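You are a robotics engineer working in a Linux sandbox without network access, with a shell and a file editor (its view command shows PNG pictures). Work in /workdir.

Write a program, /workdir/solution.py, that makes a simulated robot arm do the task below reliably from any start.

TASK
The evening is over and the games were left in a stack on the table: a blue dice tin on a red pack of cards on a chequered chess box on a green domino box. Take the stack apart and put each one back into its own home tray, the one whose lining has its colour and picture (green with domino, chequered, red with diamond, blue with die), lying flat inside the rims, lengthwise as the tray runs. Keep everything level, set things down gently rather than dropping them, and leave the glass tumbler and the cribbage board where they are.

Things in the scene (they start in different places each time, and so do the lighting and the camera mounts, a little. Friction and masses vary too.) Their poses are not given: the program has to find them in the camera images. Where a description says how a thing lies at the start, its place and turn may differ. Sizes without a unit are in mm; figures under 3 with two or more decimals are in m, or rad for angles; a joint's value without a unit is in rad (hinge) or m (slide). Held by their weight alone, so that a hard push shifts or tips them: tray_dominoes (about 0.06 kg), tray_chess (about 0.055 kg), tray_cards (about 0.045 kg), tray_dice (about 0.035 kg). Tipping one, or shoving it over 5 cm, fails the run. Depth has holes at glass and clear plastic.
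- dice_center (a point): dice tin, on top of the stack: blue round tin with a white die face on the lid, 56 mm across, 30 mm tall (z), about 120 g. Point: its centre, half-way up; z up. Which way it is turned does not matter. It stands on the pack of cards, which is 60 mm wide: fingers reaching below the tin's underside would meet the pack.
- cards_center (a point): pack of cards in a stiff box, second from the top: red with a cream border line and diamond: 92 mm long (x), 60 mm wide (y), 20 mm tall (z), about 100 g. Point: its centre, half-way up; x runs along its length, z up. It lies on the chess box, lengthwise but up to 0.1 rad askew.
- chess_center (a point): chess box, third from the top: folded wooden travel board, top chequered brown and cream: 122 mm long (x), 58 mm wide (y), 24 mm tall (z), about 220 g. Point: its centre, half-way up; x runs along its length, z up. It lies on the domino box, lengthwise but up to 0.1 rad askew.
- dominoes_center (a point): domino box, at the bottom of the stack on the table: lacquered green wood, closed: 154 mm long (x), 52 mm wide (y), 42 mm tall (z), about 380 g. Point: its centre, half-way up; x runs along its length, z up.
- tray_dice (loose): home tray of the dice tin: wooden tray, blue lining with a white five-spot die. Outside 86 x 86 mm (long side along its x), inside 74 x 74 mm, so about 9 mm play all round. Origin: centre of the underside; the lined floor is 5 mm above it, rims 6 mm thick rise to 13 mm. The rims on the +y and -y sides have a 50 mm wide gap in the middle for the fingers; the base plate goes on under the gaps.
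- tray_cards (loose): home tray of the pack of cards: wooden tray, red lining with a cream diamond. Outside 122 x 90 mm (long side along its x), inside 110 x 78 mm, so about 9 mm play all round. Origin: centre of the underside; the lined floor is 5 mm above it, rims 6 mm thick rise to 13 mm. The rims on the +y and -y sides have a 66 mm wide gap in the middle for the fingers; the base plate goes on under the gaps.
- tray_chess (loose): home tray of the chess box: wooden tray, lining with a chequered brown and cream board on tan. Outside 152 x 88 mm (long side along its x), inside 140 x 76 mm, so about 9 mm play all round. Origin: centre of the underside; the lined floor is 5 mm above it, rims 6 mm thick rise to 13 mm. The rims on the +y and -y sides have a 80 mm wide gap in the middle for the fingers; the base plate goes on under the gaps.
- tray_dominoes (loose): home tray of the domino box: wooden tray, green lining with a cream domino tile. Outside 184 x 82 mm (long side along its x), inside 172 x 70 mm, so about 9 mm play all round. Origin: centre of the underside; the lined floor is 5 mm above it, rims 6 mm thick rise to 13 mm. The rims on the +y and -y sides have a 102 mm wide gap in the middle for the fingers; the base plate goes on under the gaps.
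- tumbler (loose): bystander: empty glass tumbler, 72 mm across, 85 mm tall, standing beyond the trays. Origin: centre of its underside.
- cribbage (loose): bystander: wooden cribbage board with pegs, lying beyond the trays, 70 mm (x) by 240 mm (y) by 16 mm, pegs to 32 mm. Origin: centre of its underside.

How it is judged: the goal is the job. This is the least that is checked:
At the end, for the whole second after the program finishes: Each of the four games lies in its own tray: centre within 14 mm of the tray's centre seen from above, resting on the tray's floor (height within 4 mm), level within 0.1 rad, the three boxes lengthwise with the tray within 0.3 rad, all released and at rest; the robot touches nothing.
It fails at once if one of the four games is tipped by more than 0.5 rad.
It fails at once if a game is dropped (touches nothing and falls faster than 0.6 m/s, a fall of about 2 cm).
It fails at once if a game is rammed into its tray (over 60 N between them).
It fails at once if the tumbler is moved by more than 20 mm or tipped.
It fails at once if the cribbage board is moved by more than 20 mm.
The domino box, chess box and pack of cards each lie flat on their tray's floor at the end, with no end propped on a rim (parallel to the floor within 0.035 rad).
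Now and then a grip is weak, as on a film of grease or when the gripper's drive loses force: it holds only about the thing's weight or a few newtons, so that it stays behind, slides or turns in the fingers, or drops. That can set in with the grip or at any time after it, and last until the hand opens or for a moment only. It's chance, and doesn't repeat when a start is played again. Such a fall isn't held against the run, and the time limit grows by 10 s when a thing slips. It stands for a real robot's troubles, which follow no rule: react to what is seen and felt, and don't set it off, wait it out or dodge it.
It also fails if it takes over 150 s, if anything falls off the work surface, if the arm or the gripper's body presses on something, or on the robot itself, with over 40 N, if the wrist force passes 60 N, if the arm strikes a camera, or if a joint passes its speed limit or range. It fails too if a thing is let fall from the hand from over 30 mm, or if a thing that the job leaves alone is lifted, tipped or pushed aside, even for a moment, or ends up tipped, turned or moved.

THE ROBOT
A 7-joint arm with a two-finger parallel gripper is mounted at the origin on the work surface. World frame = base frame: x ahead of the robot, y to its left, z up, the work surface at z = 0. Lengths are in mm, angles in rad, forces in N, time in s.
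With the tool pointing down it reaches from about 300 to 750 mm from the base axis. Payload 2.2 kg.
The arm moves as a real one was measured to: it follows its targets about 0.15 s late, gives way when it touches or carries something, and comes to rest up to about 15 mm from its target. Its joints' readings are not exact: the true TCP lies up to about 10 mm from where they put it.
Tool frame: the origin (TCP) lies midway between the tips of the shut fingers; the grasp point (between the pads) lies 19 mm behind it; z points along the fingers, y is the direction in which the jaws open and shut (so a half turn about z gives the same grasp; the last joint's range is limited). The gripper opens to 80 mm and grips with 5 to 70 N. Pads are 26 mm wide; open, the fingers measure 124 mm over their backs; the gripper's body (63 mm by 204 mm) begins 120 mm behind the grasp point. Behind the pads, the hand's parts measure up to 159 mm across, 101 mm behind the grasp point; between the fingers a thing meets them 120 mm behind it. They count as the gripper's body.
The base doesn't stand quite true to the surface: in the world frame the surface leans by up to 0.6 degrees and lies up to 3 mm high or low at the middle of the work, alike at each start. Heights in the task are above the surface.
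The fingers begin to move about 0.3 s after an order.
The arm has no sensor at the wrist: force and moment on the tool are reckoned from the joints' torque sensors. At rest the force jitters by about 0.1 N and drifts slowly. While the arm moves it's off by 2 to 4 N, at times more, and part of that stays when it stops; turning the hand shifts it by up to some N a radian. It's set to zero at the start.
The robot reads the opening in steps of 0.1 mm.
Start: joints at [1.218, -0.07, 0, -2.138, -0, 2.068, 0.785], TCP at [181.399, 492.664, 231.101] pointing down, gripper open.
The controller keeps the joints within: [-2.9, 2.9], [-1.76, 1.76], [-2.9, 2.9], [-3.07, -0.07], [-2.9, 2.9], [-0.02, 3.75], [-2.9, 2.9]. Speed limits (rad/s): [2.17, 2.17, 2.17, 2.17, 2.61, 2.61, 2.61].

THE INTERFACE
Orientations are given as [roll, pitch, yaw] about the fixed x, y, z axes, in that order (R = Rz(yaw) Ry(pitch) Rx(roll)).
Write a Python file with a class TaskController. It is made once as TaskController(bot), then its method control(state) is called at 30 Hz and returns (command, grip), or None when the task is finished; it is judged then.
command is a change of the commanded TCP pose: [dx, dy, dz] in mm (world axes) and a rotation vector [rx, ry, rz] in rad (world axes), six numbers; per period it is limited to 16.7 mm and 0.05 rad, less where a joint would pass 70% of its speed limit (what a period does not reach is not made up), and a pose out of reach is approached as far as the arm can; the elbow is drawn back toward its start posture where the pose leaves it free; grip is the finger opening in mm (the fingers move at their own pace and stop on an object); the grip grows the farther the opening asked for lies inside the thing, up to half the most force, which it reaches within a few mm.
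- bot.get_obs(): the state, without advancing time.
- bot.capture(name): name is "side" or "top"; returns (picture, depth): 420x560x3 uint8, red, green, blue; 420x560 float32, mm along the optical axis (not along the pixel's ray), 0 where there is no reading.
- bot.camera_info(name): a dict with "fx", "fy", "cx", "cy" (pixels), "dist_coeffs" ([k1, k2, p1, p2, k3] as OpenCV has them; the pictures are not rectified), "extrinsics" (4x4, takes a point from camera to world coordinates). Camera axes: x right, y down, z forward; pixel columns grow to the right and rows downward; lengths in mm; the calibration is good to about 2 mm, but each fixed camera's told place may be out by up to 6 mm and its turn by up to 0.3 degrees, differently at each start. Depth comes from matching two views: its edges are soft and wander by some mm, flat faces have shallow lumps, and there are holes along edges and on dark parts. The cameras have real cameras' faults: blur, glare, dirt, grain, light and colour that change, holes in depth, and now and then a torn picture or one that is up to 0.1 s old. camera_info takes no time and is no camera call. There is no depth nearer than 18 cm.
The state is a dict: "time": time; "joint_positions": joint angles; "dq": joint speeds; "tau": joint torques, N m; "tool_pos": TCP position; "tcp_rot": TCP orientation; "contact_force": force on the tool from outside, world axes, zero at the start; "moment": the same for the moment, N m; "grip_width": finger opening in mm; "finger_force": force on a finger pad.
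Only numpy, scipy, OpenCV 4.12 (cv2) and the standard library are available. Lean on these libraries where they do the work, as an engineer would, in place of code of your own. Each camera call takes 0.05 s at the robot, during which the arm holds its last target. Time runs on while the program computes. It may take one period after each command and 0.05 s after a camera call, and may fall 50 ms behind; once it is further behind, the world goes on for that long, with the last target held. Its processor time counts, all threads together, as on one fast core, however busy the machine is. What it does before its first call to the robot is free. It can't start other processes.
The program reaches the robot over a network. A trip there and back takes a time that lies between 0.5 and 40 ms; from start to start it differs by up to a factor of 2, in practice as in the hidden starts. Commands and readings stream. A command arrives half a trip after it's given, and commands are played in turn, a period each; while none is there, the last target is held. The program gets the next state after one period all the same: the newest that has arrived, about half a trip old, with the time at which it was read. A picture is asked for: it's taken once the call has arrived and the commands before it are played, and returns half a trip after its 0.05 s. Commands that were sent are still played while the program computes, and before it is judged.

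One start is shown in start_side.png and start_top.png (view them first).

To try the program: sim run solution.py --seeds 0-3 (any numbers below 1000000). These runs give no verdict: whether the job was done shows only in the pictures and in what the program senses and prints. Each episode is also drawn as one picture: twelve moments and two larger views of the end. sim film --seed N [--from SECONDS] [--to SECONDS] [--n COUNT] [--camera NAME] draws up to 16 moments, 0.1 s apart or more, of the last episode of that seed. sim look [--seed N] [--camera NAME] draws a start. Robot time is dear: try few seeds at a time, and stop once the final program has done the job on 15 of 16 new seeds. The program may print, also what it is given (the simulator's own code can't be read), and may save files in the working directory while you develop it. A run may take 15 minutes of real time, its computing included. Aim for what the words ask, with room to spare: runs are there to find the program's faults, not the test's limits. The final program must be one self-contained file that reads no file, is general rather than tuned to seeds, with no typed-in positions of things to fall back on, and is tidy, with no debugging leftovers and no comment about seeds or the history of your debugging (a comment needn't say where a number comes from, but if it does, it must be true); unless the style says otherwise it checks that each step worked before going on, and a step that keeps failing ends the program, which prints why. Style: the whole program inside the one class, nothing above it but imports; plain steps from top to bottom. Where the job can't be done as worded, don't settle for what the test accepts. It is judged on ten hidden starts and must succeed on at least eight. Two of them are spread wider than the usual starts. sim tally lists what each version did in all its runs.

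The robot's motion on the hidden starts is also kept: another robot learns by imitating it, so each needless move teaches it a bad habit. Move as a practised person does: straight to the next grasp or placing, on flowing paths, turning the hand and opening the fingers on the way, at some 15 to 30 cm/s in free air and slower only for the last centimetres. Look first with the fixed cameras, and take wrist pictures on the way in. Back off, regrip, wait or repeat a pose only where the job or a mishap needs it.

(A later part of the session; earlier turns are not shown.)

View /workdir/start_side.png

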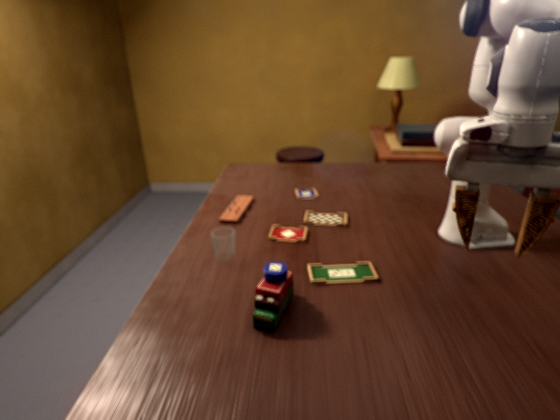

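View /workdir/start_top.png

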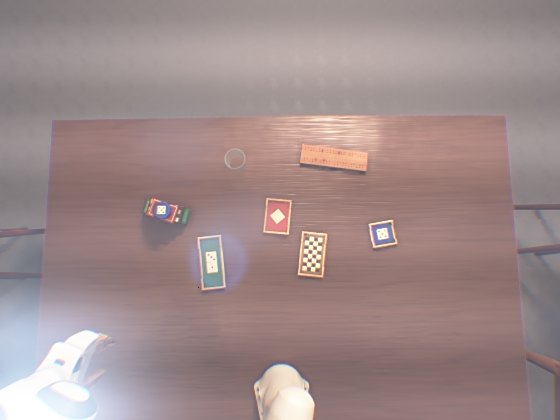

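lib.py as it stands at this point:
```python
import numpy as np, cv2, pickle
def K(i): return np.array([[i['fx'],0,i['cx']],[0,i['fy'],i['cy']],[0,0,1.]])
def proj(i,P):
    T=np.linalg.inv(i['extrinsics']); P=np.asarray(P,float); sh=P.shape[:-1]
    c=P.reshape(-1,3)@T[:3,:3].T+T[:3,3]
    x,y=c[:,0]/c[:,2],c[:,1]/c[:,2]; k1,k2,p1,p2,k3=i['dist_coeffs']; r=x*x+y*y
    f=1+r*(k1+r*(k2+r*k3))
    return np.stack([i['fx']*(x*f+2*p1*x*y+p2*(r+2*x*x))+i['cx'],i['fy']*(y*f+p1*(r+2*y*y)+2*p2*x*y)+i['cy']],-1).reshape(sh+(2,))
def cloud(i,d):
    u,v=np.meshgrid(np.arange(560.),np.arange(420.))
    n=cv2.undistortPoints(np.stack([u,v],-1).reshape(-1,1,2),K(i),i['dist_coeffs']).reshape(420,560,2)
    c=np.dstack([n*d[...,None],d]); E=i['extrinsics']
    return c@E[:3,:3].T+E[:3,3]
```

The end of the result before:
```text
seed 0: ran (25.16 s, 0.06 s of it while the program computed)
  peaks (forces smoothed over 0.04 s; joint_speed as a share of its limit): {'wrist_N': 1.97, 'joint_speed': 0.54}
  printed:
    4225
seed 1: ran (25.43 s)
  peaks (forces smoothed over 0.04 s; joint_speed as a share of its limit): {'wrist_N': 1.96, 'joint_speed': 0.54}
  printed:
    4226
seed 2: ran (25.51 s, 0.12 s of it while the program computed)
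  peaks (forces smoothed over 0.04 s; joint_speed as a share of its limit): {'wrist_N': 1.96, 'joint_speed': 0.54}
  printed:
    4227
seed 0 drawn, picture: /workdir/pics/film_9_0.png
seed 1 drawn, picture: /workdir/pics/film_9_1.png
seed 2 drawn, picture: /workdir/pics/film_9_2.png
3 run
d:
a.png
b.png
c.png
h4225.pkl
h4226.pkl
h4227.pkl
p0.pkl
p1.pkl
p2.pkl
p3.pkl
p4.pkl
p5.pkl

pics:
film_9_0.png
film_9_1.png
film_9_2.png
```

```bash
cd /workdir; cat > v2.py <<'E'
from lib import *
np.set_printoptions(precision=3,suppress=True,linewidth=200)
A=[];B=[];C=[]
for k in (4225,4226,4227):
    d=pickle.load(open(f'd/h{k}.pkl','rb'))
    L=d['log']; ts=np.array([l[0]['time'] for l in L])
    for s in d['shots']:
        l=L[min(np.searchsorted(ts,s['st']['time']),len(L)-1)]
        print(l[1],(s['st']['tool_pos']-l[1]).round(1),s['st']['tcp_rot'],round(l[2],2),s['st']['contact_force'].round(1),s['st']['grip_width'])
    for s in d['shots'][1:7]:
        if k==4227: break
        p=s['st']['tool_pos']
        im,dp=s['top'][0]; c=proj(d['top'],p+[0,0,150]).astype(int)
        cr=lambda im,r=70:cv2.resize(cv2.copyMakeBorder(im,r,r,r,r,0)[c[1]:c[1]+2*r,c[0]:c[0]+2*r],(420,420),interpolation=cv2.INTER_CUBIC)
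        P=cloud(d['top'],dp); z=np.clip((P[...,2]-p[2])/500*255,0,255).astype(np.uint8); z=cv2.applyColorMap(z,cv2.COLORMAP_TURBO); z[dp==0]=0
        a=[cr(im[...,::-1]),cr(z)]
        im,dp=s['side'][0]; c=proj(d['side'],p+[0,0,90]).astype(int)
        P=cloud(d['side'],dp); z=np.clip((P[...,1]-p[1]+150)/300*255,0,255).astype(np.uint8); z=cv2.applyColorMap(z,cv2.COLORMAP_TURBO); z[dp==0]=0
        a+=[cr(im[...,::-1]),cr(z)]
        A.append(np.hstack(a))
cv2.imwrite('d/a.png',np.vstack(A[:4]));cv2.imwrite('d/b.png',np.vstack(A[8:]))
for l in L[:150:2]: print(round(l[0]['time'],2),l[1].round(1),(l[0]['tool_pos']-l[1]).round(1),l[0]['contact_force'].round(1),l[3],l[0]['grip_width'])
E
python3 v2.py
```

View /workdir/d/a.png

View /workdir/d/b.png

View /workdir/pics/film_9_0.png

```text
[181.654 492.328 229.489] [-0.3  0.2  0.1] [3.142 0.003 1.218] 1.22 [0. 0. 0.] 80.514
[480.279 329.373 160.   ] [-3.4 -2.7 -1.1] [3.139 0.013 1.391] 1.4 [-1.6  0.4 -1.7] 80.00999999999999
[559.72  149.618 160.   ] [-2.9 -1.9 -2.4] [-3.141  0.013  0.824] 0.8 [ 0.8 -0.7 -1.1] 80.00999999999999
[450.826  -0.275 160.   ] [-3.5  0.8  0.1] [-3.139  0.024  0.019] -0.0 [ 2.7 -2.5 -0.6] 55.944
[599.829 -50.171 159.989] [ 4.4 -2.8 -4.4] [ 3.133 -0.02  -0.275] -0.3 [ 3.1 -5.2  0.4] 55.944
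[ 450.051 -200.13   150.007] [-1.7  1.8 -1.9] [ 3.118  0.019 -1.482] -1.5 [-0.8 -9.  -1.9] 80.00999999999999
[ 519.767 -379.554  160.078] [ 0.7 -2.7 -1.4] [ 3.119 -0.011 -0.014] 0.0 [ 2.9 -4.2 -0.4] 80.00999999999999
[ 400.163 -149.797  199.949] [-1.8 -2.4  0.7] [3.137 0.017 0.286] 0.3 [ 2.9 -2.  -1.2] 0.504
[559.907  50.165 150.   ] [-3.8  2.2 -1.2] [-3.138 -0.009  1.551] 1.57 [-1.5  1.5  0.9] 80.00999999999999
[420. 300. 150.] [-1.5 -3.3 -1.7] [3.123 0.016 0.025] 0.0 [ 3.4 -3.6  0. ] 59.976
[181.658 492.332 229.477] [-0.3  0.2  0.1] [-3.142  0.003  1.218] 1.22 [0. 0. 0.] 80.514
[480.279 329.373 160.   ] [-3.4 -2.8 -1.1] [3.139 0.013 1.391] 1.4 [ 0.1  1.9 -1. ] 80.00999999999999
[559.72  149.618 160.   ] [-2.9 -1.9 -2.4] [-3.142  0.013  0.824] 0.8 [-1.3 -0.3 -0.2] 80.00999999999999
[450.826  -0.275 160.   ] [-3.5  0.8  0.1] [-3.139  0.024  0.019] -0.0 [-1.9  0.9  0.2] 55.944
[599.829 -50.171 159.989] [ 4.4 -2.8 -4.4] [ 3.133 -0.02  -0.275] -0.3 [-4.8  1.3  0.3] 55.944
[ 450.051 -200.13   150.007] [-1.7  1.8 -1.9] [ 3.118  0.019 -1.482] -1.5 [-3.7  3.6 -0.4] 80.00999999999999
[ 519.767 -379.554  160.078] [ 0.7 -2.7 -1.4] [ 3.119 -0.011 -0.014] 0.0 [-4.2  0.8 -0. ] 80.00999999999999
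[ 400.163 -149.797  199.949] [-1.8 -2.4  0.7] [3.137 0.017 0.286] 0.3 [-2.4 -0.  -0.1] 0.504
[559.907  50.165 150.   ] [-3.8  2.1 -1.2] [-3.138 -0.009  1.551] 1.57 [ 0.5  0.3 -1.1] 80.00999999999999
[420. 300. 150.] [-1.5 -3.3 -1.7] [3.123 0.016 0.025] 0.0 [-2.6  1.   0.5] 59.976
[181.65  492.347 229.485] [-0.3  0.2  0.1] [3.142 0.003 1.218] 1.22 [0. 0. 0.] 80.514
[480.279 329.373 160.   ] [-3.4 -2.8 -1.1] [3.139 0.013 1.391] 1.4 [ 0.1 -0.7  0.3] 80.00999999999999
[559.72  149.618 160.   ] [-2.9 -1.9 -2.4] [-3.142  0.013  0.824] 0.8 [ 1.5 -0.5  1.2] 80.00999999999999
[450.826  -0.275 160.   ] [-3.5  0.8  0.1] [-3.139  0.024  0.019] -0.0 [-1.4 -1.  -0. ] 55.944
[599.829 -50.171 159.989] [ 4.4 -2.8 -4.4] [ 3.133 -0.02  -0.275] -0.3 [-0.7 -2.4 -0.6] 55.944
[ 450.051 -200.13   150.007] [-1.7  1.8 -1.9] [ 3.118  0.019 -1.482] -1.5 [-2.  -0.3  0.6] 80.00999999999999
[ 519.767 -379.554  160.078] [ 0.7 -2.7 -1.4] [ 3.119 -0.011 -0.014] 0.0 [-1.3 -0.3 -0.1] 80.00999999999999
[ 400.163 -149.797  199.949] [-1.8 -2.4  0.7] [3.137 0.017 0.286] 0.3 [-0.5 -2.  -0.9] 0.504
[559.907  50.165 150.   ] [-3.8  2.1 -1.2] [-3.138 -0.009  1.551] 1.57 [-0.  -0.2 -1.1] 80.00999999999999
[420. 300. 150.] [-1.5 -3.3 -1.7] [3.123 0.016 0.025] 0.0 [-2.2 -1.2  1.1] 59.976
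0.0 [181.6 492.3 229.5] [-0.3  0.2  0.1] [0. 0. 0.] 80 80.514
0.37 [184.2 491.  228.9] [-2.9  1.6  0.7] [-0.1 -0.1 -0. ] 80 80.514
0.43 [189.1 488.3 227.8] [-7.7  4.2  1.8] [ 0.  -0.1 -0.1] 80 80.514
0.5 [196.1 484.5 226.1] [-14.7   8.    3.4] [-0.2 -0.  -0. ] 80 80.514
0.57 [205.1 479.6 224. ] [-23.   12.5   5.4] [-1.1  0.3  0.4] 80 80.514
0.63 [215.8 473.8 221.5] [-30.6  16.6   7.3] [ 0.3  1.6 -0. ] 80 80.388
0.7 [228.  467.1 218.7] [-36.6  19.4   8.7] [-0.7  1.8 -0.3] 80 80.136
0.77 [241.5 459.8 215.5] [-40.8  20.9   9.7] [-1.2 -0.1 -0. ] 80 80.00999999999999
0.83 [256.2 451.8 212.1] [-43.9  21.4  10.7] [-1.9 -0.8  0.4] 80 80.00999999999999
0.9 [271.8 443.3 208.5] [-46.4  21.9  11.6] [-1.5  0.1 -0.3] 80 80.00999999999999
0.97 [288.1 434.4 204.7] [-48.7  22.7  12.5] [-0.8 -0.2  0.9] 80 80.00999999999999
1.03 [304.9 425.3 200.8] [-50.8  23.5  13.2] [-0.2 -0.7  1.5] 80 80.00999999999999
1.1 [322.  415.9 196.8] [-52.5  24.   13.6] [-1.5 -0.6  0.2] 80 80.00999999999999
1.17 [339.3 406.6 192.8] [-53.6  24.3  13.9] [-1.  -0.4  0.7] 80 80.00999999999999
1.23 [356.4 397.3 188.8] [-54.1  24.1  14.1] [-1.3  1.3  1.3] 80 80.00999999999999
1.3 [373.2 388.1 184.9] [-53.8  23.4  13.8] [-0.7  0.   0.3] 80 80.00999999999999
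1.37 [389.5 379.2 181.1] [-53.2  21.9  13. ] [ 0.7 -0.1 -0.1] 80 80.00999999999999
1.43 [405.1 370.8 177.4] [-52.3  19.8  11.8] [ 0.3 -1.3 -0.6] 80 80.00999999999999
1.5 [419.8 362.8 174. ] [-50.8  17.4  11. ] [-0.4 -0.9 -0.5] 80 80.00999999999999
1.57 [433.3 355.4 170.9] [-48.3  15.1  10.7] [-0.7 -0.7  0.2] 80 80.00999999999999
1.63 [445.6 348.7 168. ] [-44.9  12.6  10.4] [-1.2 -1.4 -0.2] 80 80.00999999999999
1.7 [456.3 342.9 165.5] [-40.8  10.1   9.9] [-1.4 -0.4 -0.2] 80 80.00999999999999
1.77 [465.2 338.  163.4] [-36.3   7.6   9. ] [-0.2 -0.6 -1.5] 80 80.00999999999999
1.83 [472.2 334.2 161.8] [-31.3   5.    7.6] [ 0.4 -1.1 -1.3] 80 80.00999999999999
1.9 [477.1 331.6 160.7] [-25.6   2.2   5.9] [0.2 0.1 0.2] 80 80.00999999999999
1.97 [479.7 330.2 160.1] [-19.2  -0.9   3.9] [0.5 0.2 0.3] 80 80.00999999999999
2.03 [480. 330. 160.] [-12.1  -4.1   2. ] [ 1.1 -0.5 -0.3] 80 80.00999999999999
2.1 [480. 330. 160.] [-6.6 -6.3  0.4] [-0.  -1.2 -0.7] 80 80.00999999999999
2.17 [480. 330. 160.] [-3.1 -7.3 -0.6] [ 0.2 -1.5 -0.2] 80 80.00999999999999
2.23 [480. 330. 160.] [-1.9 -7.  -1. ] [-0.5 -0.8  0.2] 80 80.00999999999999
2.3 [480. 330. 160.] [-2.2 -5.7 -1. ] [-1.  -0.6  0.6] 80 80.00999999999999
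2.37 [480. 330. 160.] [-2.8 -4.4 -0.9] [-0.6 -0.5  0.7] 80 80.00999999999999
2.43 [480. 330. 160.] [-3.2 -3.6 -0.8] [-0.3 -0.7  0.6] 80 80.00999999999999
2.5 [480. 330. 160.] [-3.2 -3.4 -0.8] [-0.2 -0.8  0.1] 80 80.00999999999999
2.57 [480. 330. 160.] [-3.1 -3.6 -0.9] [-0.1 -0.7 -0. ] 80 80.00999999999999
2.63 [480. 330. 160.] [-3.  -3.8 -1. ] [ 0.1 -0.9  0.2] 80 80.00999999999999
2.7 [480. 330. 160.] [-2.9 -3.8 -1. ] [-0.  -1.   0.5] 80 80.00999999999999
2.77 [480. 330. 160.] [-3.  -3.6 -1. ] [ 0.3 -0.8  0.5] 80 80.00999999999999
2.83 [480.3 329.4 160. ] [-3.4 -2.8 -1.1] [ 0.1 -0.7  0.3] 80 80.00999999999999
3.21 [482.4 324.6 160. ] [-5.6  2.4 -1.1] [ 0.3 -1.  -0.1] 80 80.00999999999999
3.27 [486.3 315.8 160. ] [-9.6 11.2 -1.1] [ 0.2 -0.8 -0.1] 80 80.00999999999999
3.34 [491.7 303.6 160. ] [-14.5  22.7  -1.1] [ 0.3 -0.   0.2] 80 80.00999999999999
3.41 [498.3 288.8 160. ] [-19.1  34.5  -1.1] [-0.   1.5  0.1] 80 80.00999999999999
3.48 [505.8 272.  160. ] [-21.9  44.5  -1.1] [-0.9  1.3  0.6] 80 80.00999999999999
3.54 [513.8 253.9 160. ] [-22.6  51.   -1.1] [-0.9  1.3  0.2] 80 80.00999999999999
3.61 [522.1 235.3 160. ] [-21.6  53.7  -1.1] [0.1 0.8 0.4] 80 80.00999999999999
3.67 [530.2 217.  160. ] [-20.   53.4  -1.5] [ 0.3  0.1 -0.5] 80 80.00999999999999
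3.74 [538.  199.4 160. ] [-18.5  50.8  -2. ] [-0.8  0.6  0.6] 80 80.00999999999999
3.81 [545.1 183.5 160. ] [-16.9  46.5  -2.3] [-0.7  0.4  0.8] 80 80.00999999999999
3.88 [551.1 169.9 160. ] [-15.1  40.6  -2.2] [ 0.4 -1.1 -0.1] 80 80.00999999999999
3.94 [555.9 159.3 160. ] [-12.9  33.1  -1.9] [ 0.2 -0.3 -0.3] 80 80.00999999999999
4.01 [558.9 152.5 160. ] [-10.4  23.7  -1.7] [ 0.8 -1.2  0. ] 80 80.00999999999999
4.08 [560. 150. 160.] [-7.1 12.2 -1.5] [ 1.7 -1.1  1.1] 80 80.00999999999999
4.14 [560. 150. 160.] [-4.1  1.6 -1.5] [-0.  -2.5  0.6] 80 80.00999999999999
4.21 [560. 150. 160.] [-2.3 -5.1 -1.5] [-1.1 -1.1  0.9] 80 80.00999999999999
4.28 [560. 150. 160.] [-1.6 -7.7 -1.5] [ 0.4 -1.5  0.7] 80 80.00999999999999
4.34 [560. 150. 160.] [-1.8 -7.1 -1.5] [ 1.1 -0.9  0.7] 80 80.00999999999999
4.41 [560. 150. 160.] [-2.4 -4.8 -1.6] [ 2.2 -0.4  1.2] 80 80.00999999999999
4.47 [560. 150. 160.] [-3.  -2.6 -1.8] [1.7 0.1 1.2] 80 80.00999999999999
4.54 [560. 150. 160.] [-3.3 -1.7 -1.9] [1.  0.  1.5] 80 80.00999999999999
4.61 [560. 150. 160.] [-3.3 -1.8 -2. ] [ 1.2 -0.1  1.5] 80 80.00999999999999
4.67 [560. 150. 160.] [-3.2 -2.4 -2.1] [ 1.2 -0.5  1.5] 80 80.00999999999999
4.74 [560. 150. 160.] [-3.1 -2.8 -2.3] [ 1.4 -0.4  1.3] 80 80.00999999999999
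4.81 [560. 150. 160.] [-3.1 -2.8 -2.3] [ 1.6 -0.3  1.1] 80 80.00999999999999
4.88 [560. 150. 160.] [-3.1 -2.5 -2.4] [ 1.7 -0.6  1.3] 80 80.00999999999999
5.25 [558.9 148.5 160. ] [-2.1 -0.2 -2.5] [ 1.3 -0.6  1.1] 56 80.00999999999999
5.32 [555.8 144.3 160. ] [ 1.1  4.1 -2.5] [ 1.4 -0.5  1. ] 56 80.00999999999999
5.38 [550.9 137.6 160. ] [ 5.9 10.7 -2.5] [ 1.  -0.3  1. ] 56 80.00999999999999
5.45 [544.6 129.  160. ] [12.4 18.6 -2.5] [0.6 0.4 0.8] 56 80.00999999999999
5.52 [537.1 118.7 160. ] [20.2 26.3 -2.7] [0.4 1.  1. ] 56 80.00999999999999
5.58 [528.6 107.1 160. ] [26.9 32.5 -3.6] [0.  1.1 0.4] 56 78.372
5.65 [519.4  94.6 160. ] [31.6 37.1 -4.9] [1.  0.6 0.2] 56 73.08000000000001
5.72 [509.8  81.6 160. ] [34.2 39.7 -5.8] [ 1.  -0.5  0. ] 56 66.78
5.78 [500.2  68.4 160. ] [35.3 40.5 -5.9] [0.4 0.6 1.1] 56 60.227999999999994
5.85 [490.6  55.4 160. ] [35.4 40.  -5.3] [ 0.4 -0.3 -0.1] 56 57.077999999999996
```

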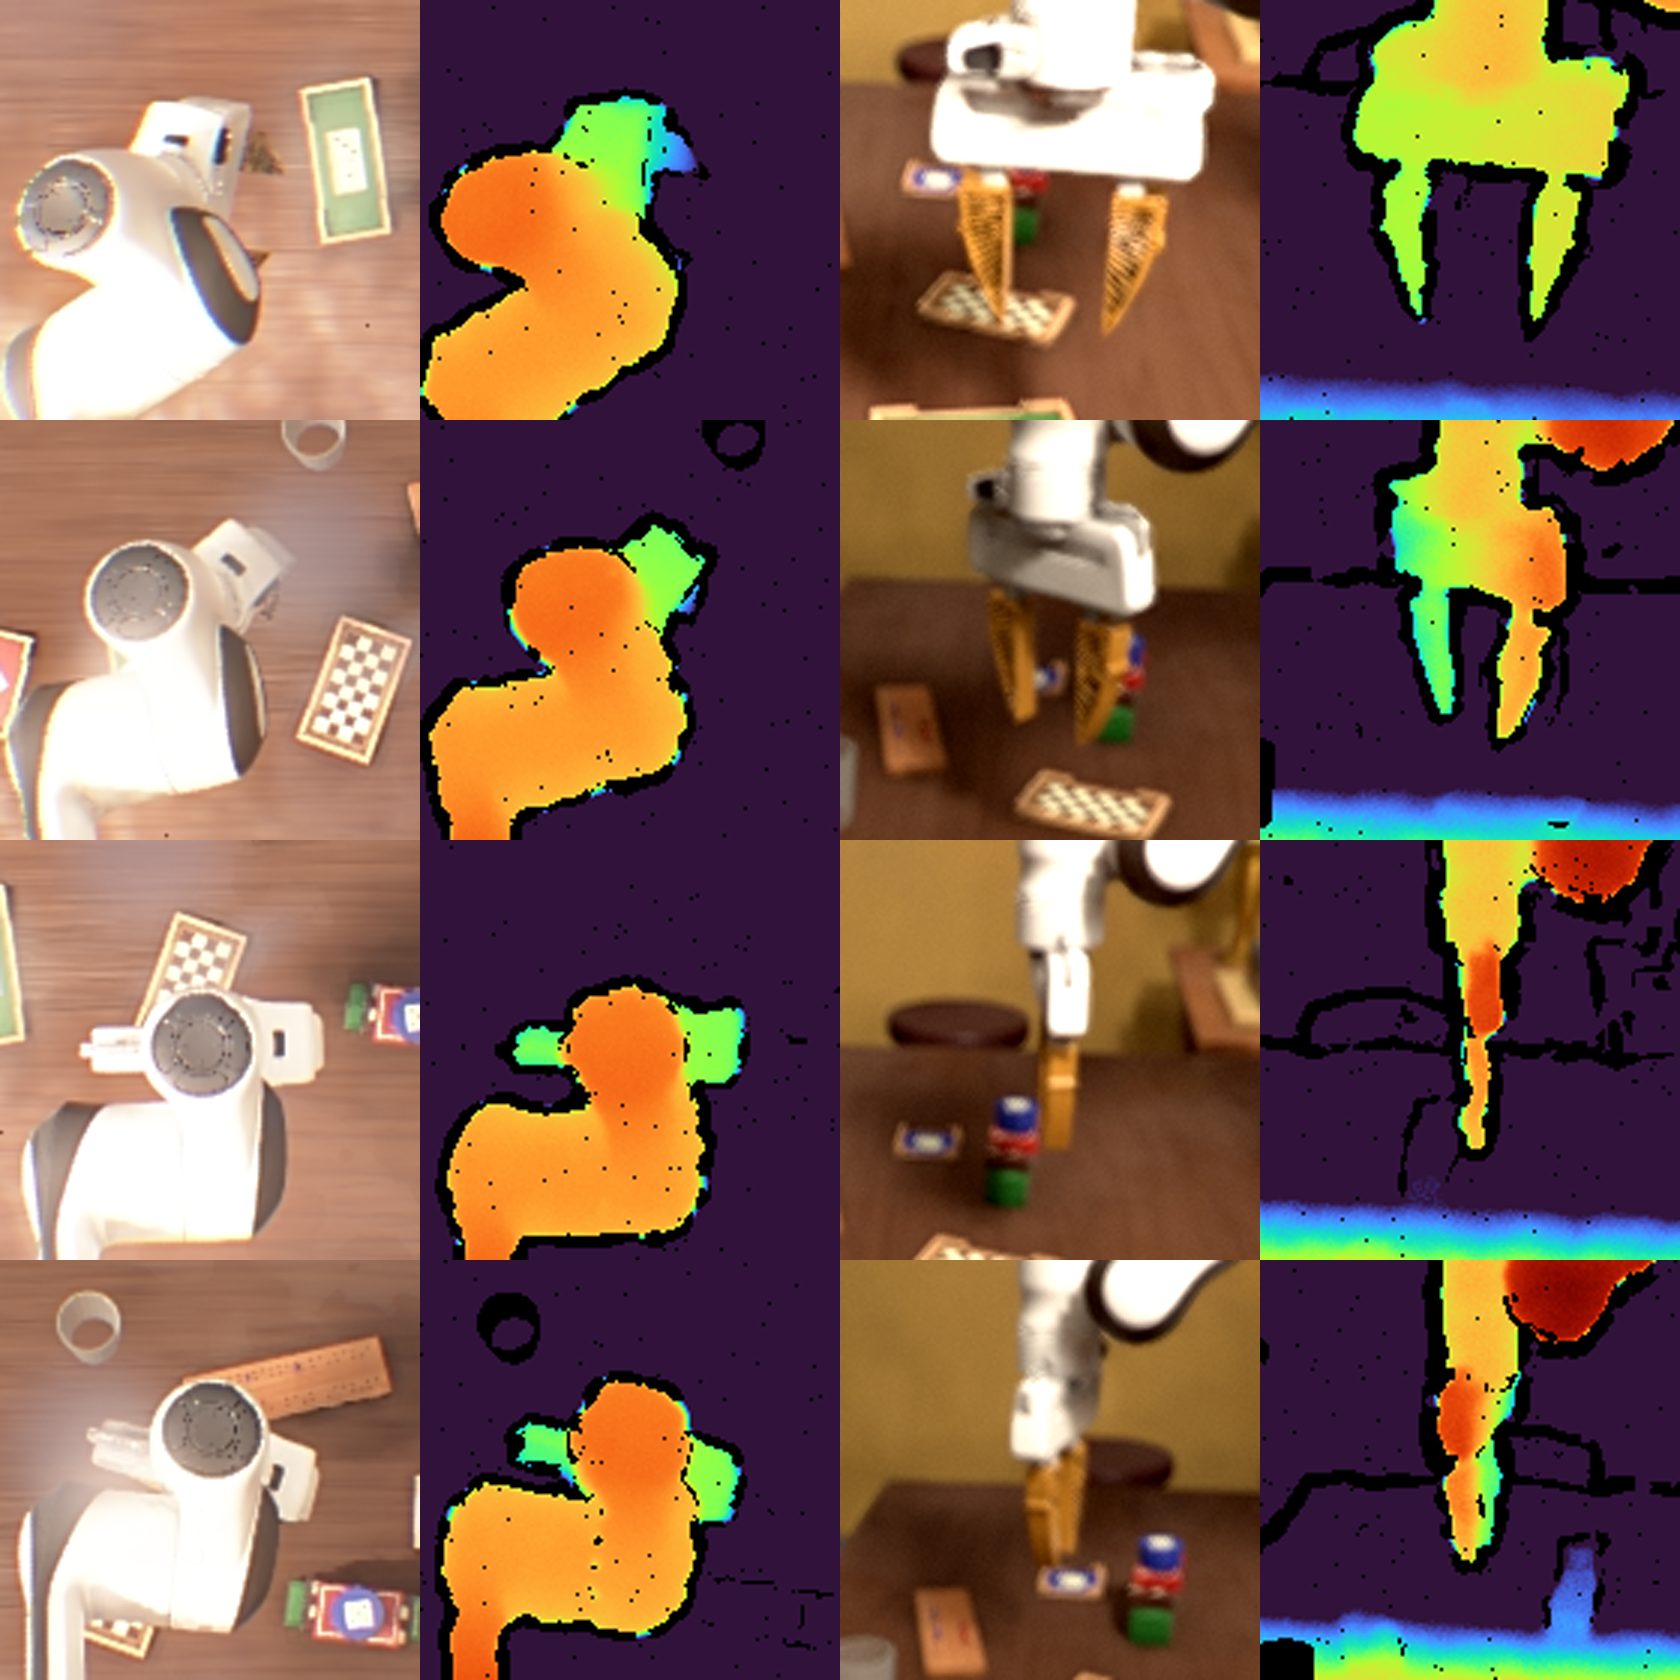

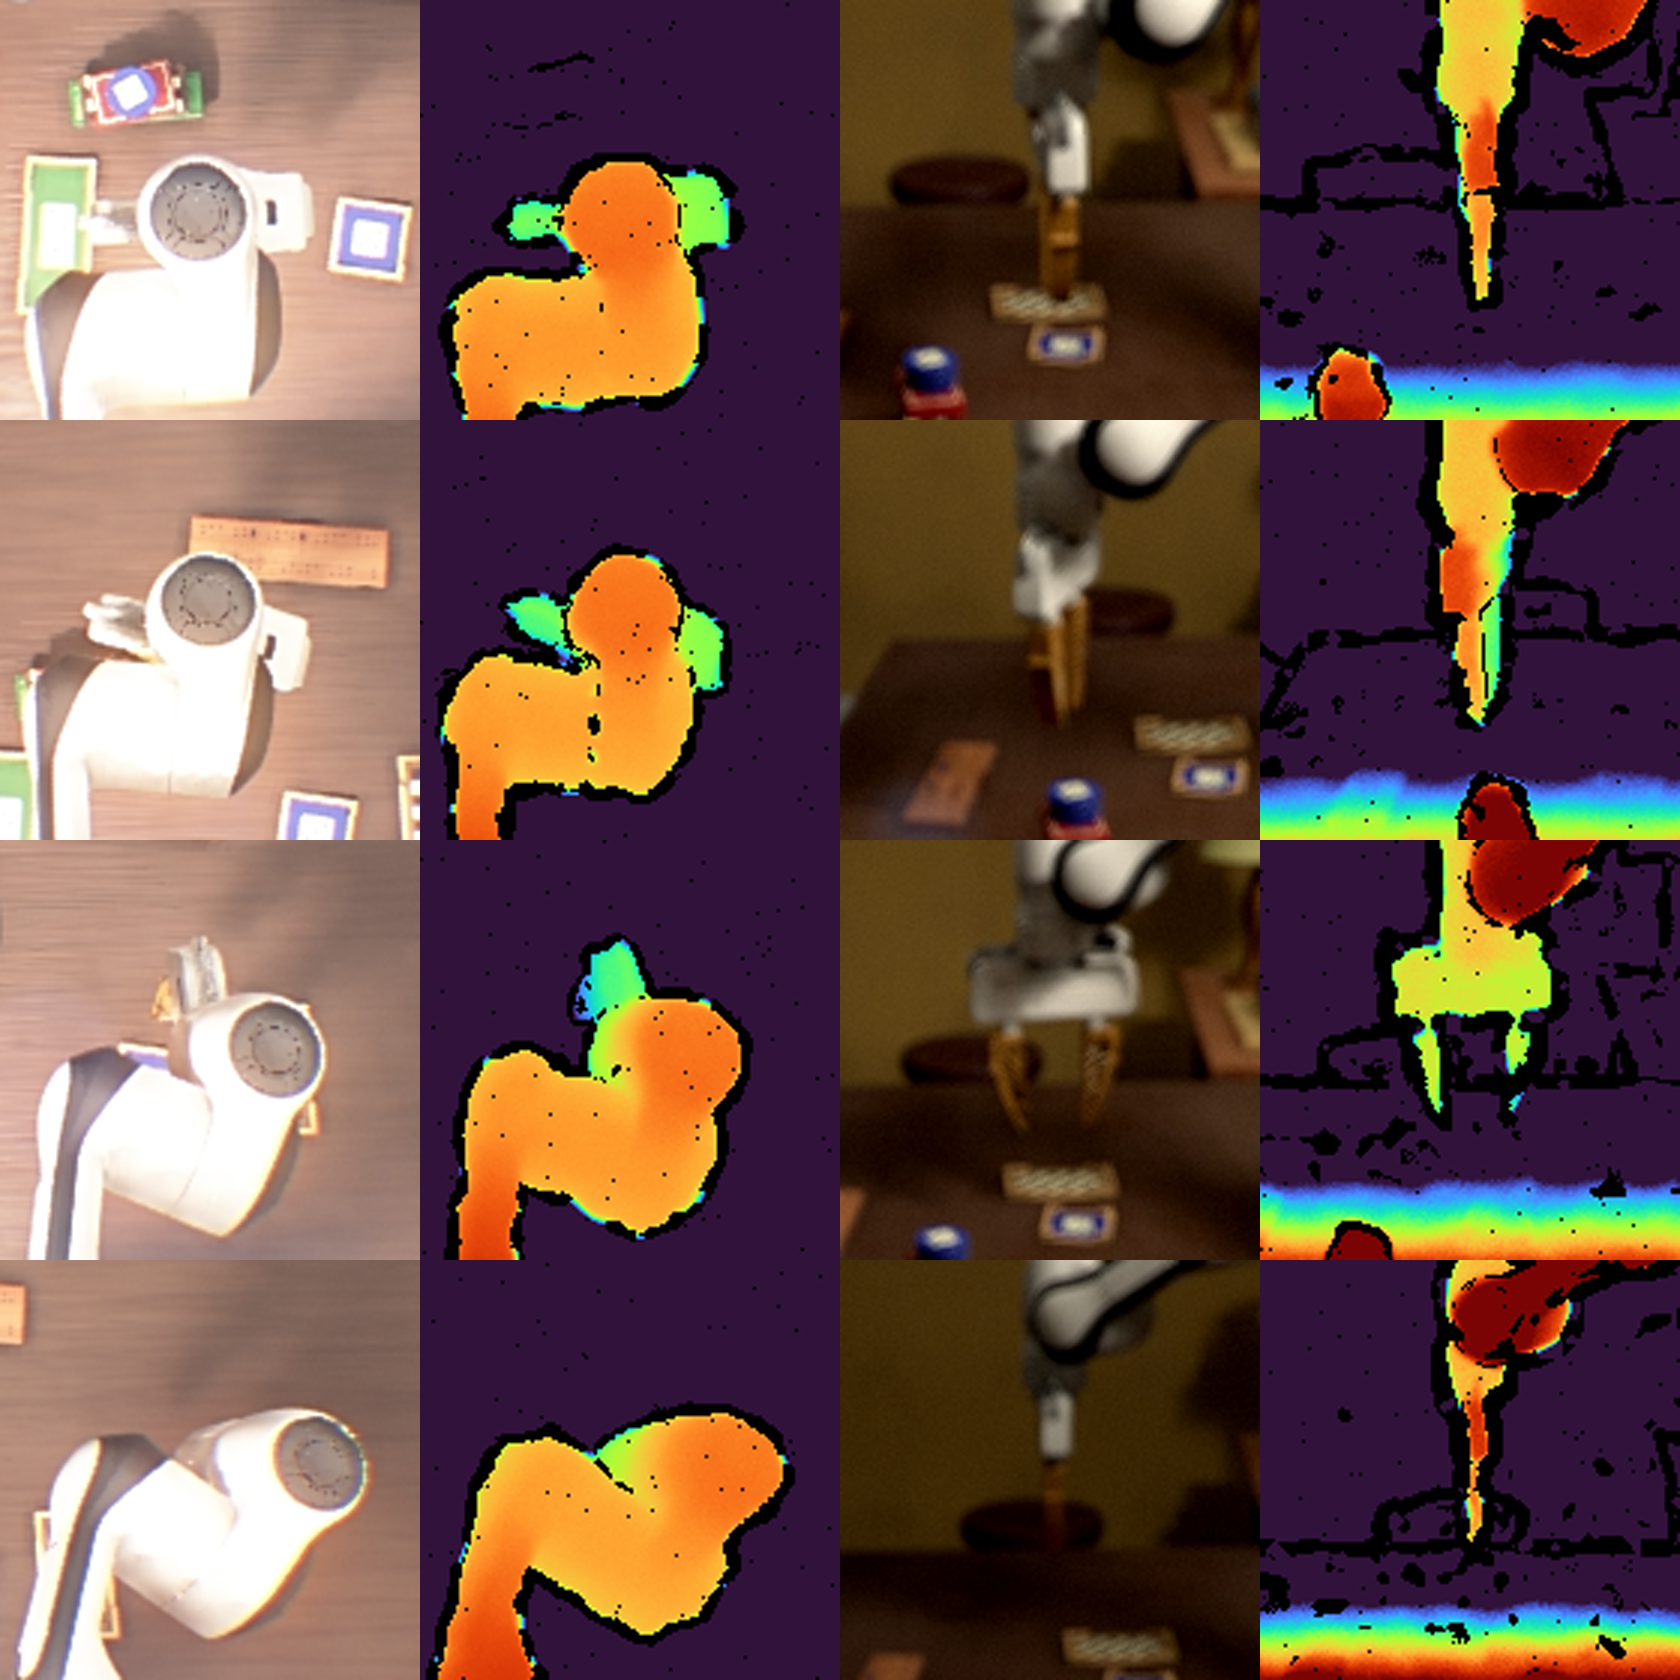

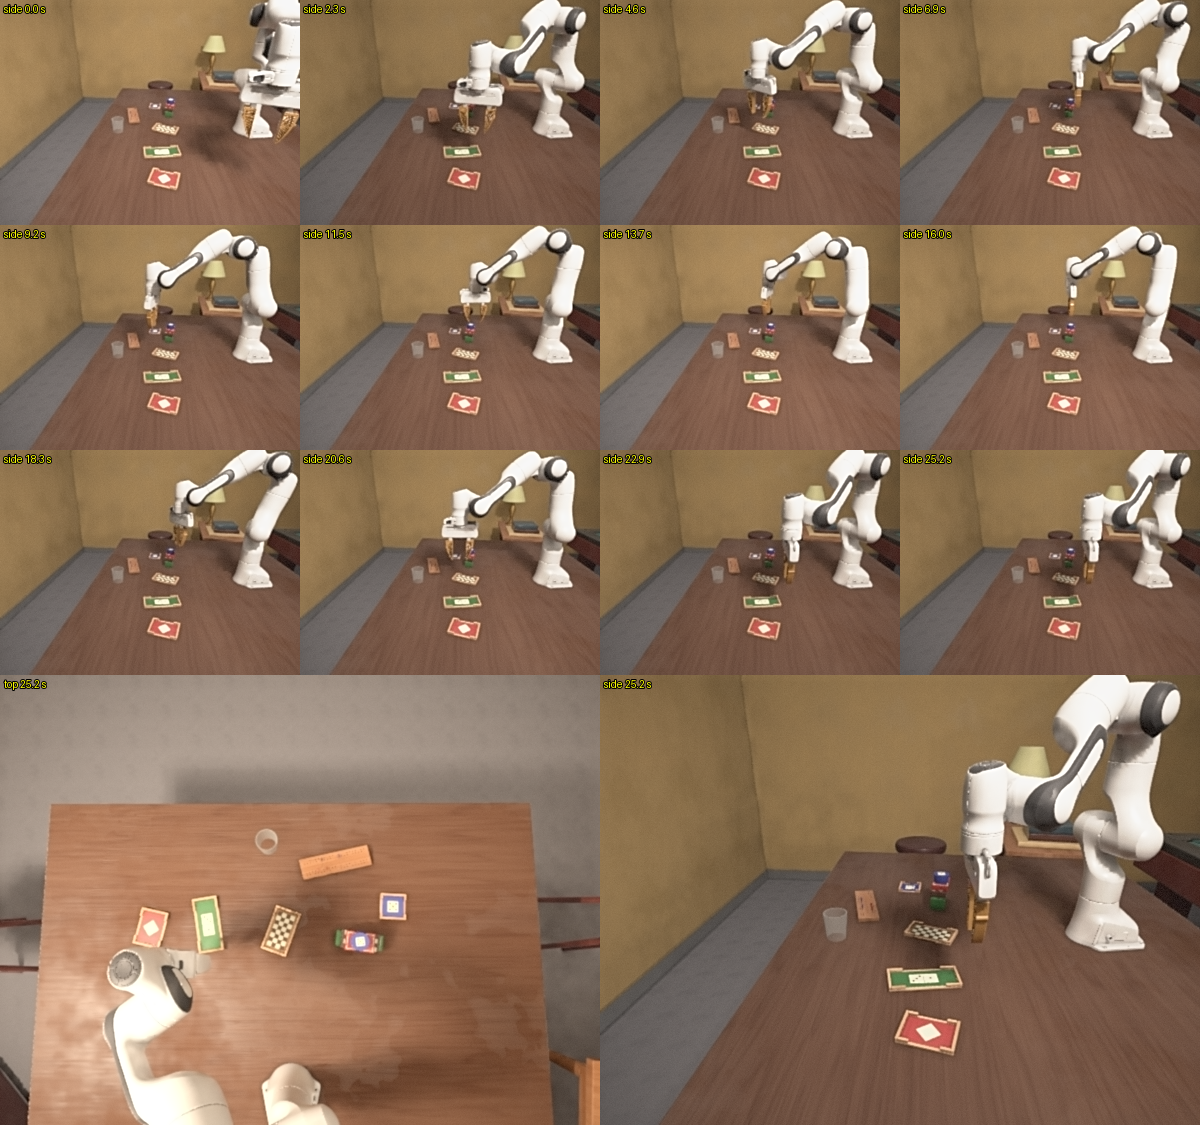

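```bash
cd /workdir; cat >> lib.py <<'E'
from scipy.spatial.transform import Rotation as R
from scipy.optimize import least_squares
np.set_printoptions(precision=2,suppress=True,linewidth=200)
def plane(P,dp):
    m=(dp>0)&(abs(P[...,2])<25)&(P[...,0]>250)&(P[...,0]<800)&(abs(P[...,1])<550); Q=P[m]
    A=np.c_[Q[:,0]-500,Q[:,1],np.ones(len(Q))]; k=np.ones(len(Q),bool)
    for i in range(4):
        c=np.linalg.lstsq(A[k],Q[k,2],rcond=None)[0]; k=abs(A@c-Q[:,2])<4
    return c
def samp(im,uv): return cv2.remap(im.astype(np.float32),uv.astype(np.float32),None,cv2.INTER_CUBIC)
E
cat > v3.py <<'E'
from lib import *
A=[]
for k in (4225,4226,4227):
    d=pickle.load(open(f'd/h{k}.pkl','rb')); row=[]
    for s in d['shots']:
        p=s['st']['tool_pos']; M=R.from_euler('xyz',s['st']['tcp_rot']).as_matrix()
        for j in (0,1):
            im,dp=s['top'][j]; P=cloud(d['top'],dp); pl=plane(P,dp)
            T=(P-p)@M; m=(np.hypot(T[...,0],T[...,1])<22)&(T[...,2]<-300)&(dp>0)
            if m.sum()<10: continue
            h=np.median(T[m][:,2])
            g=np.stack(np.meshgrid(np.arange(-60,60,.5),np.arange(-60,60,.5)),-1)
            c0=p+M[:,2]*h
            o=samp(im,proj(d['top'],np.dstack([g,0*g[...,0]])+c0))
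            a=np.linspace(0,2*np.pi,60,endpoint=False); rr=np.arange(24,44,.5); U=np.c_[np.cos(a),np.sin(a),0*a]; c=c0.copy()
            for it in range(4):
                pr=samp(im.mean(2),proj(d['top'],c+U[:,None]*rr[None,:,None])); gr=np.gradient(pr,axis=1); r=rr[gr.argmax(1)]
                f=least_squares(lambda x:U[:,:2]@x[:2]+x[2]-r,[0,0,35],loss='cauchy'); c[:2]+=f.x[:2]
            print(k,p.round(),'h',round(h,1),'off',(c-c0)[:2],'r',f.x[2].round(1),f.fun.std().round(1),'plane',pl*[1000,1000,1])
        if m.sum()>10: row.append(o[...,::-1].clip(0,255))
    A.append(np.hstack(row[-7:]))
cv2.imwrite('d/a.png',np.vstack(A))
E
python3 v3.py
```

View /workdir/d/a.png

```text
4225 [477. 327. 159.] h -387.1 off [ 9.87 -1.88] r 30.0 2.3 plane [-3.97  3.38 -2.13]
4225 [477. 327. 159.] h -387.0 off [ 8.96 -0.91] r 30.8 2.4 plane [-3.65  3.46 -1.82]
4225 [557. 148. 158.] h -386.4 off [ 6.43 -0.02] r 32.2 0.9 plane [-3.87  3.73 -1.87]
4225 [557. 148. 158.] h -386.8 off [ 6.45 -0.02] r 32.2 1.3 plane [-4.31  3.46 -1.97]
4225 [447.   0. 160.] h -386.8 off [6.4  0.67] r 32.9 0.7 plane [-3.4   3.54 -1.96]
4225 [447.   0. 160.] h -387.1 off [6.51 0.79] r 32.9 0.8 plane [-3.98  3.37 -1.95]
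4225 [604. -53. 156.] h -385.8 off [5.85 0.69] r 32.7 0.7 plane [-4.45  3.89 -1.96]
4225 [604. -53. 156.] h -385.7 off [5.75 0.59] r 32.7 0.7 plane [-4.11  3.57 -2.05]
4225 [ 448. -198.  148.] h -386.6 off [5.99 1.97] r 32.3 1.2 plane [-4.06  3.47 -1.8 ]
4225 [ 448. -198.  148.] h -386.4 off [5.92 2.11] r 32.3 1.3 plane [-4.19  3.39 -1.87]
4225 [ 520. -382.  159.] h -385.0 off [5.34 2.17] r 32.0 1.6 plane [-3.48  3.53 -1.86]
4225 [ 520. -382.  159.] h -385.2 off [5.18 2.06] r 31.9 1.6 plane [-4.82  3.45 -1.96]
4225 [ 398. -152.  201.] h -386.9 off [6.19 0.73] r 33.4 1.4 plane [-4.08  3.61 -1.88]
4225 [ 398. -152.  201.] h -386.4 off [6.08 0.56] r 33.3 1.3 plane [-3.89  3.6  -1.93]
4225 [556.  52. 149.] h -386.3 off [6.73 0.35] r 32.9 1.6 plane [-4.3   3.82 -1.96]
4225 [556.  52. 149.] h -386.2 off [6.68 0.4 ] r 32.8 1.6 plane [-3.83  3.47 -2.01]
4225 [419. 297. 148.] h -387.4 off [ 9.57 -1.42] r 30.4 2.1 plane [-4.8   3.84 -1.73]
4225 [419. 297. 148.] h -387.2 off [ 9.94 -1.46] r 30.2 2.3 plane [-3.8   3.61 -1.76]
4226 [181. 493. 230.] h -388.7 off [ 0.78 -0.92] r 24.1 2.5 plane [-4.88  7.15 -0.51]
4226 [181. 493. 230.] h -388.5 off [ 0.77 -0.89] r 24.1 2.3 plane [-4.46  7.25 -0.52]
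4226 [477. 327. 159.] h -385.4 off [-1.57  5.17] r 31.2 1.8 plane [-5.71  7.63 -0.33]
4226 [477. 327. 159.] h -384.9 off [-1.14  5.17] r 31.2 1.8 plane [-5.25  7.43 -0.52]
4226 [557. 148. 158.] h -385.0 off [-2.36  5.48] r 31.7 0.9 plane [-4.71  7.15 -0.67]
4226 [557. 148. 158.] h -384.7 off [-2.25  5.63] r 31.7 0.9 plane [-4.76  6.78 -0.6 ]
4226 [447.   1. 160.] h -384.2 off [-1.44  6.29] r 32.5 0.6 plane [-5.31  7.04 -0.67]
4226 [447.   1. 160.] h -384.7 off [-1.63  6.52] r 32.6 1.1 plane [-4.62  6.76 -0.57]
4226 [604. -53. 156.] h -383.2 off [-2.33  6.68] r 32.2 0.6 plane [-5.57  7.2  -0.47]
4226 [604. -53. 156.] h -383.6 off [-2.49  6.54] r 32.1 0.6 plane [-6.14  6.69 -0.45]
4226 [ 448. -198.  148.] h -383.0 off [-1.2   7.26] r 32.0 1.2 plane [-5.54  7.11 -0.65]
4226 [ 448. -198.  148.] h -382.6 off [-1.22  7.04] r 32.2 1.2 plane [-4.68  7.24 -0.67]
4226 [ 520. -382.  159.] h -381.0 off [-1.49  8.37] r 31.6 1.6 plane [-5.74  6.69 -0.49]
4226 [ 520. -382.  159.] h -380.3 off [-1.39  7.84] r 31.5 1.6 plane [-4.81  6.9  -0.65]
4226 [ 398. -152.  201.] h -383.0 off [-1.05  5.86] r 33.0 1.0 plane [-5.65  7.21 -0.66]
4226 [ 398. -152.  201.] h -383.2 off [-1.14  5.71] r 33.0 1.1 plane [-5.45  6.92 -0.67]
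4226 [556.  52. 149.] h -384.3 off [-2.17  6.23] r 32.0 0.7 plane [-5.38  6.88 -0.62]
4226 [556.  52. 149.] h -383.9 off [-2.19  6.25] r 32.1 0.6 plane [-5.04  6.73 -0.57]
4226 [419. 297. 148.] h -386.0 off [-1.07  4.42] r 31.0 2.1 plane [-6.57  7.27 -0.28]
4226 [419. 297. 148.] h -385.9 off [-1.36  4.46] r 31.0 1.7 plane [-5.36  7.31 -0.52]
4227 [477. 327. 159.] h -391.8 off [ 6.22 -1.22] r 32.6 1.8 plane [-0.13  1.81  6.42]
4227 [477. 327. 159.] h -391.1 off [ 6.68 -1.88] r 31.8 1.6 plane [-0.88  1.96  6.35]
4227 [557. 148. 158.] h -391.4 off [ 5.21 -0.32] r 32.4 0.8 plane [-0.48  1.8   6.41]
4227 [557. 148. 158.] h -390.6 off [ 5.4  -0.07] r 32.5 0.8 plane [-0.79  1.87  6.32]
4227 [447.   1. 160.] h -391.3 off [5.88 0.78] r 33.3 0.6 plane [-0.07  1.87  6.41]
4227 [447.   1. 160.] h -391.7 off [5.83 1.01] r 33.3 0.6 plane [-0.25  1.61  6.36]
4227 [604. -53. 156.] h -391.9 off [5.04 1.11] r 32.7 0.7 plane [0.21 2.07 6.31]
4227 [604. -53. 156.] h -391.4 off [5.12 1.06] r 32.6 0.5 plane [-0.33  1.69  6.37]
4227 [ 448. -198.  148.] h -391.7 off [6.11 2.32] r 32.6 1.3 plane [-0.04  2.01  6.25]
4227 [ 448. -198.  148.] h -392.2 off [6.05 2.59] r 32.6 1.3 plane [-0.73  1.84  6.3 ]
4227 [ 520. -382.  159.] h -390.8 off [6.19 3.16] r 32.2 1.7 plane [-0.51  1.79  6.4 ]
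4227 [ 520. -382.  159.] h -390.5 off [6.06 3.36] r 31.8 1.4 plane [-0.25  1.67  6.55]
4227 [ 398. -152.  201.] h -391.7 off [6.55 1.38] r 33.4 1.2 plane [-0.05  1.97  6.26]
4227 [ 398. -152.  201.] h -391.7 off [6.56 1.4 ] r 33.5 1.1 plane [-0.46  2.33  6.37]
4227 [556.  52. 149.] h -392.1 off [5.27 0.3 ] r 32.7 0.8 plane [-0.64  2.16  6.22]
4227 [556.  52. 149.] h -391.9 off [5.3  0.33] r 32.7 0.5 plane [-0.47  1.9   6.26]
4227 [419. 297. 148.] h -391.0 off [ 6.44 -1.61] r 32.2 1.5 plane [-0.64  1.71  6.34]
4227 [419. 297. 148.] h -391.1 off [ 6.35 -1.76] r 32.0 1.5 plane [-0.55  2.11  6.46]
[ WARN:0@6.215] global loadsave.cpp:1063 imwrite_ Unsupported depth image for selected encoder is fallbacked to CV_8U.
```

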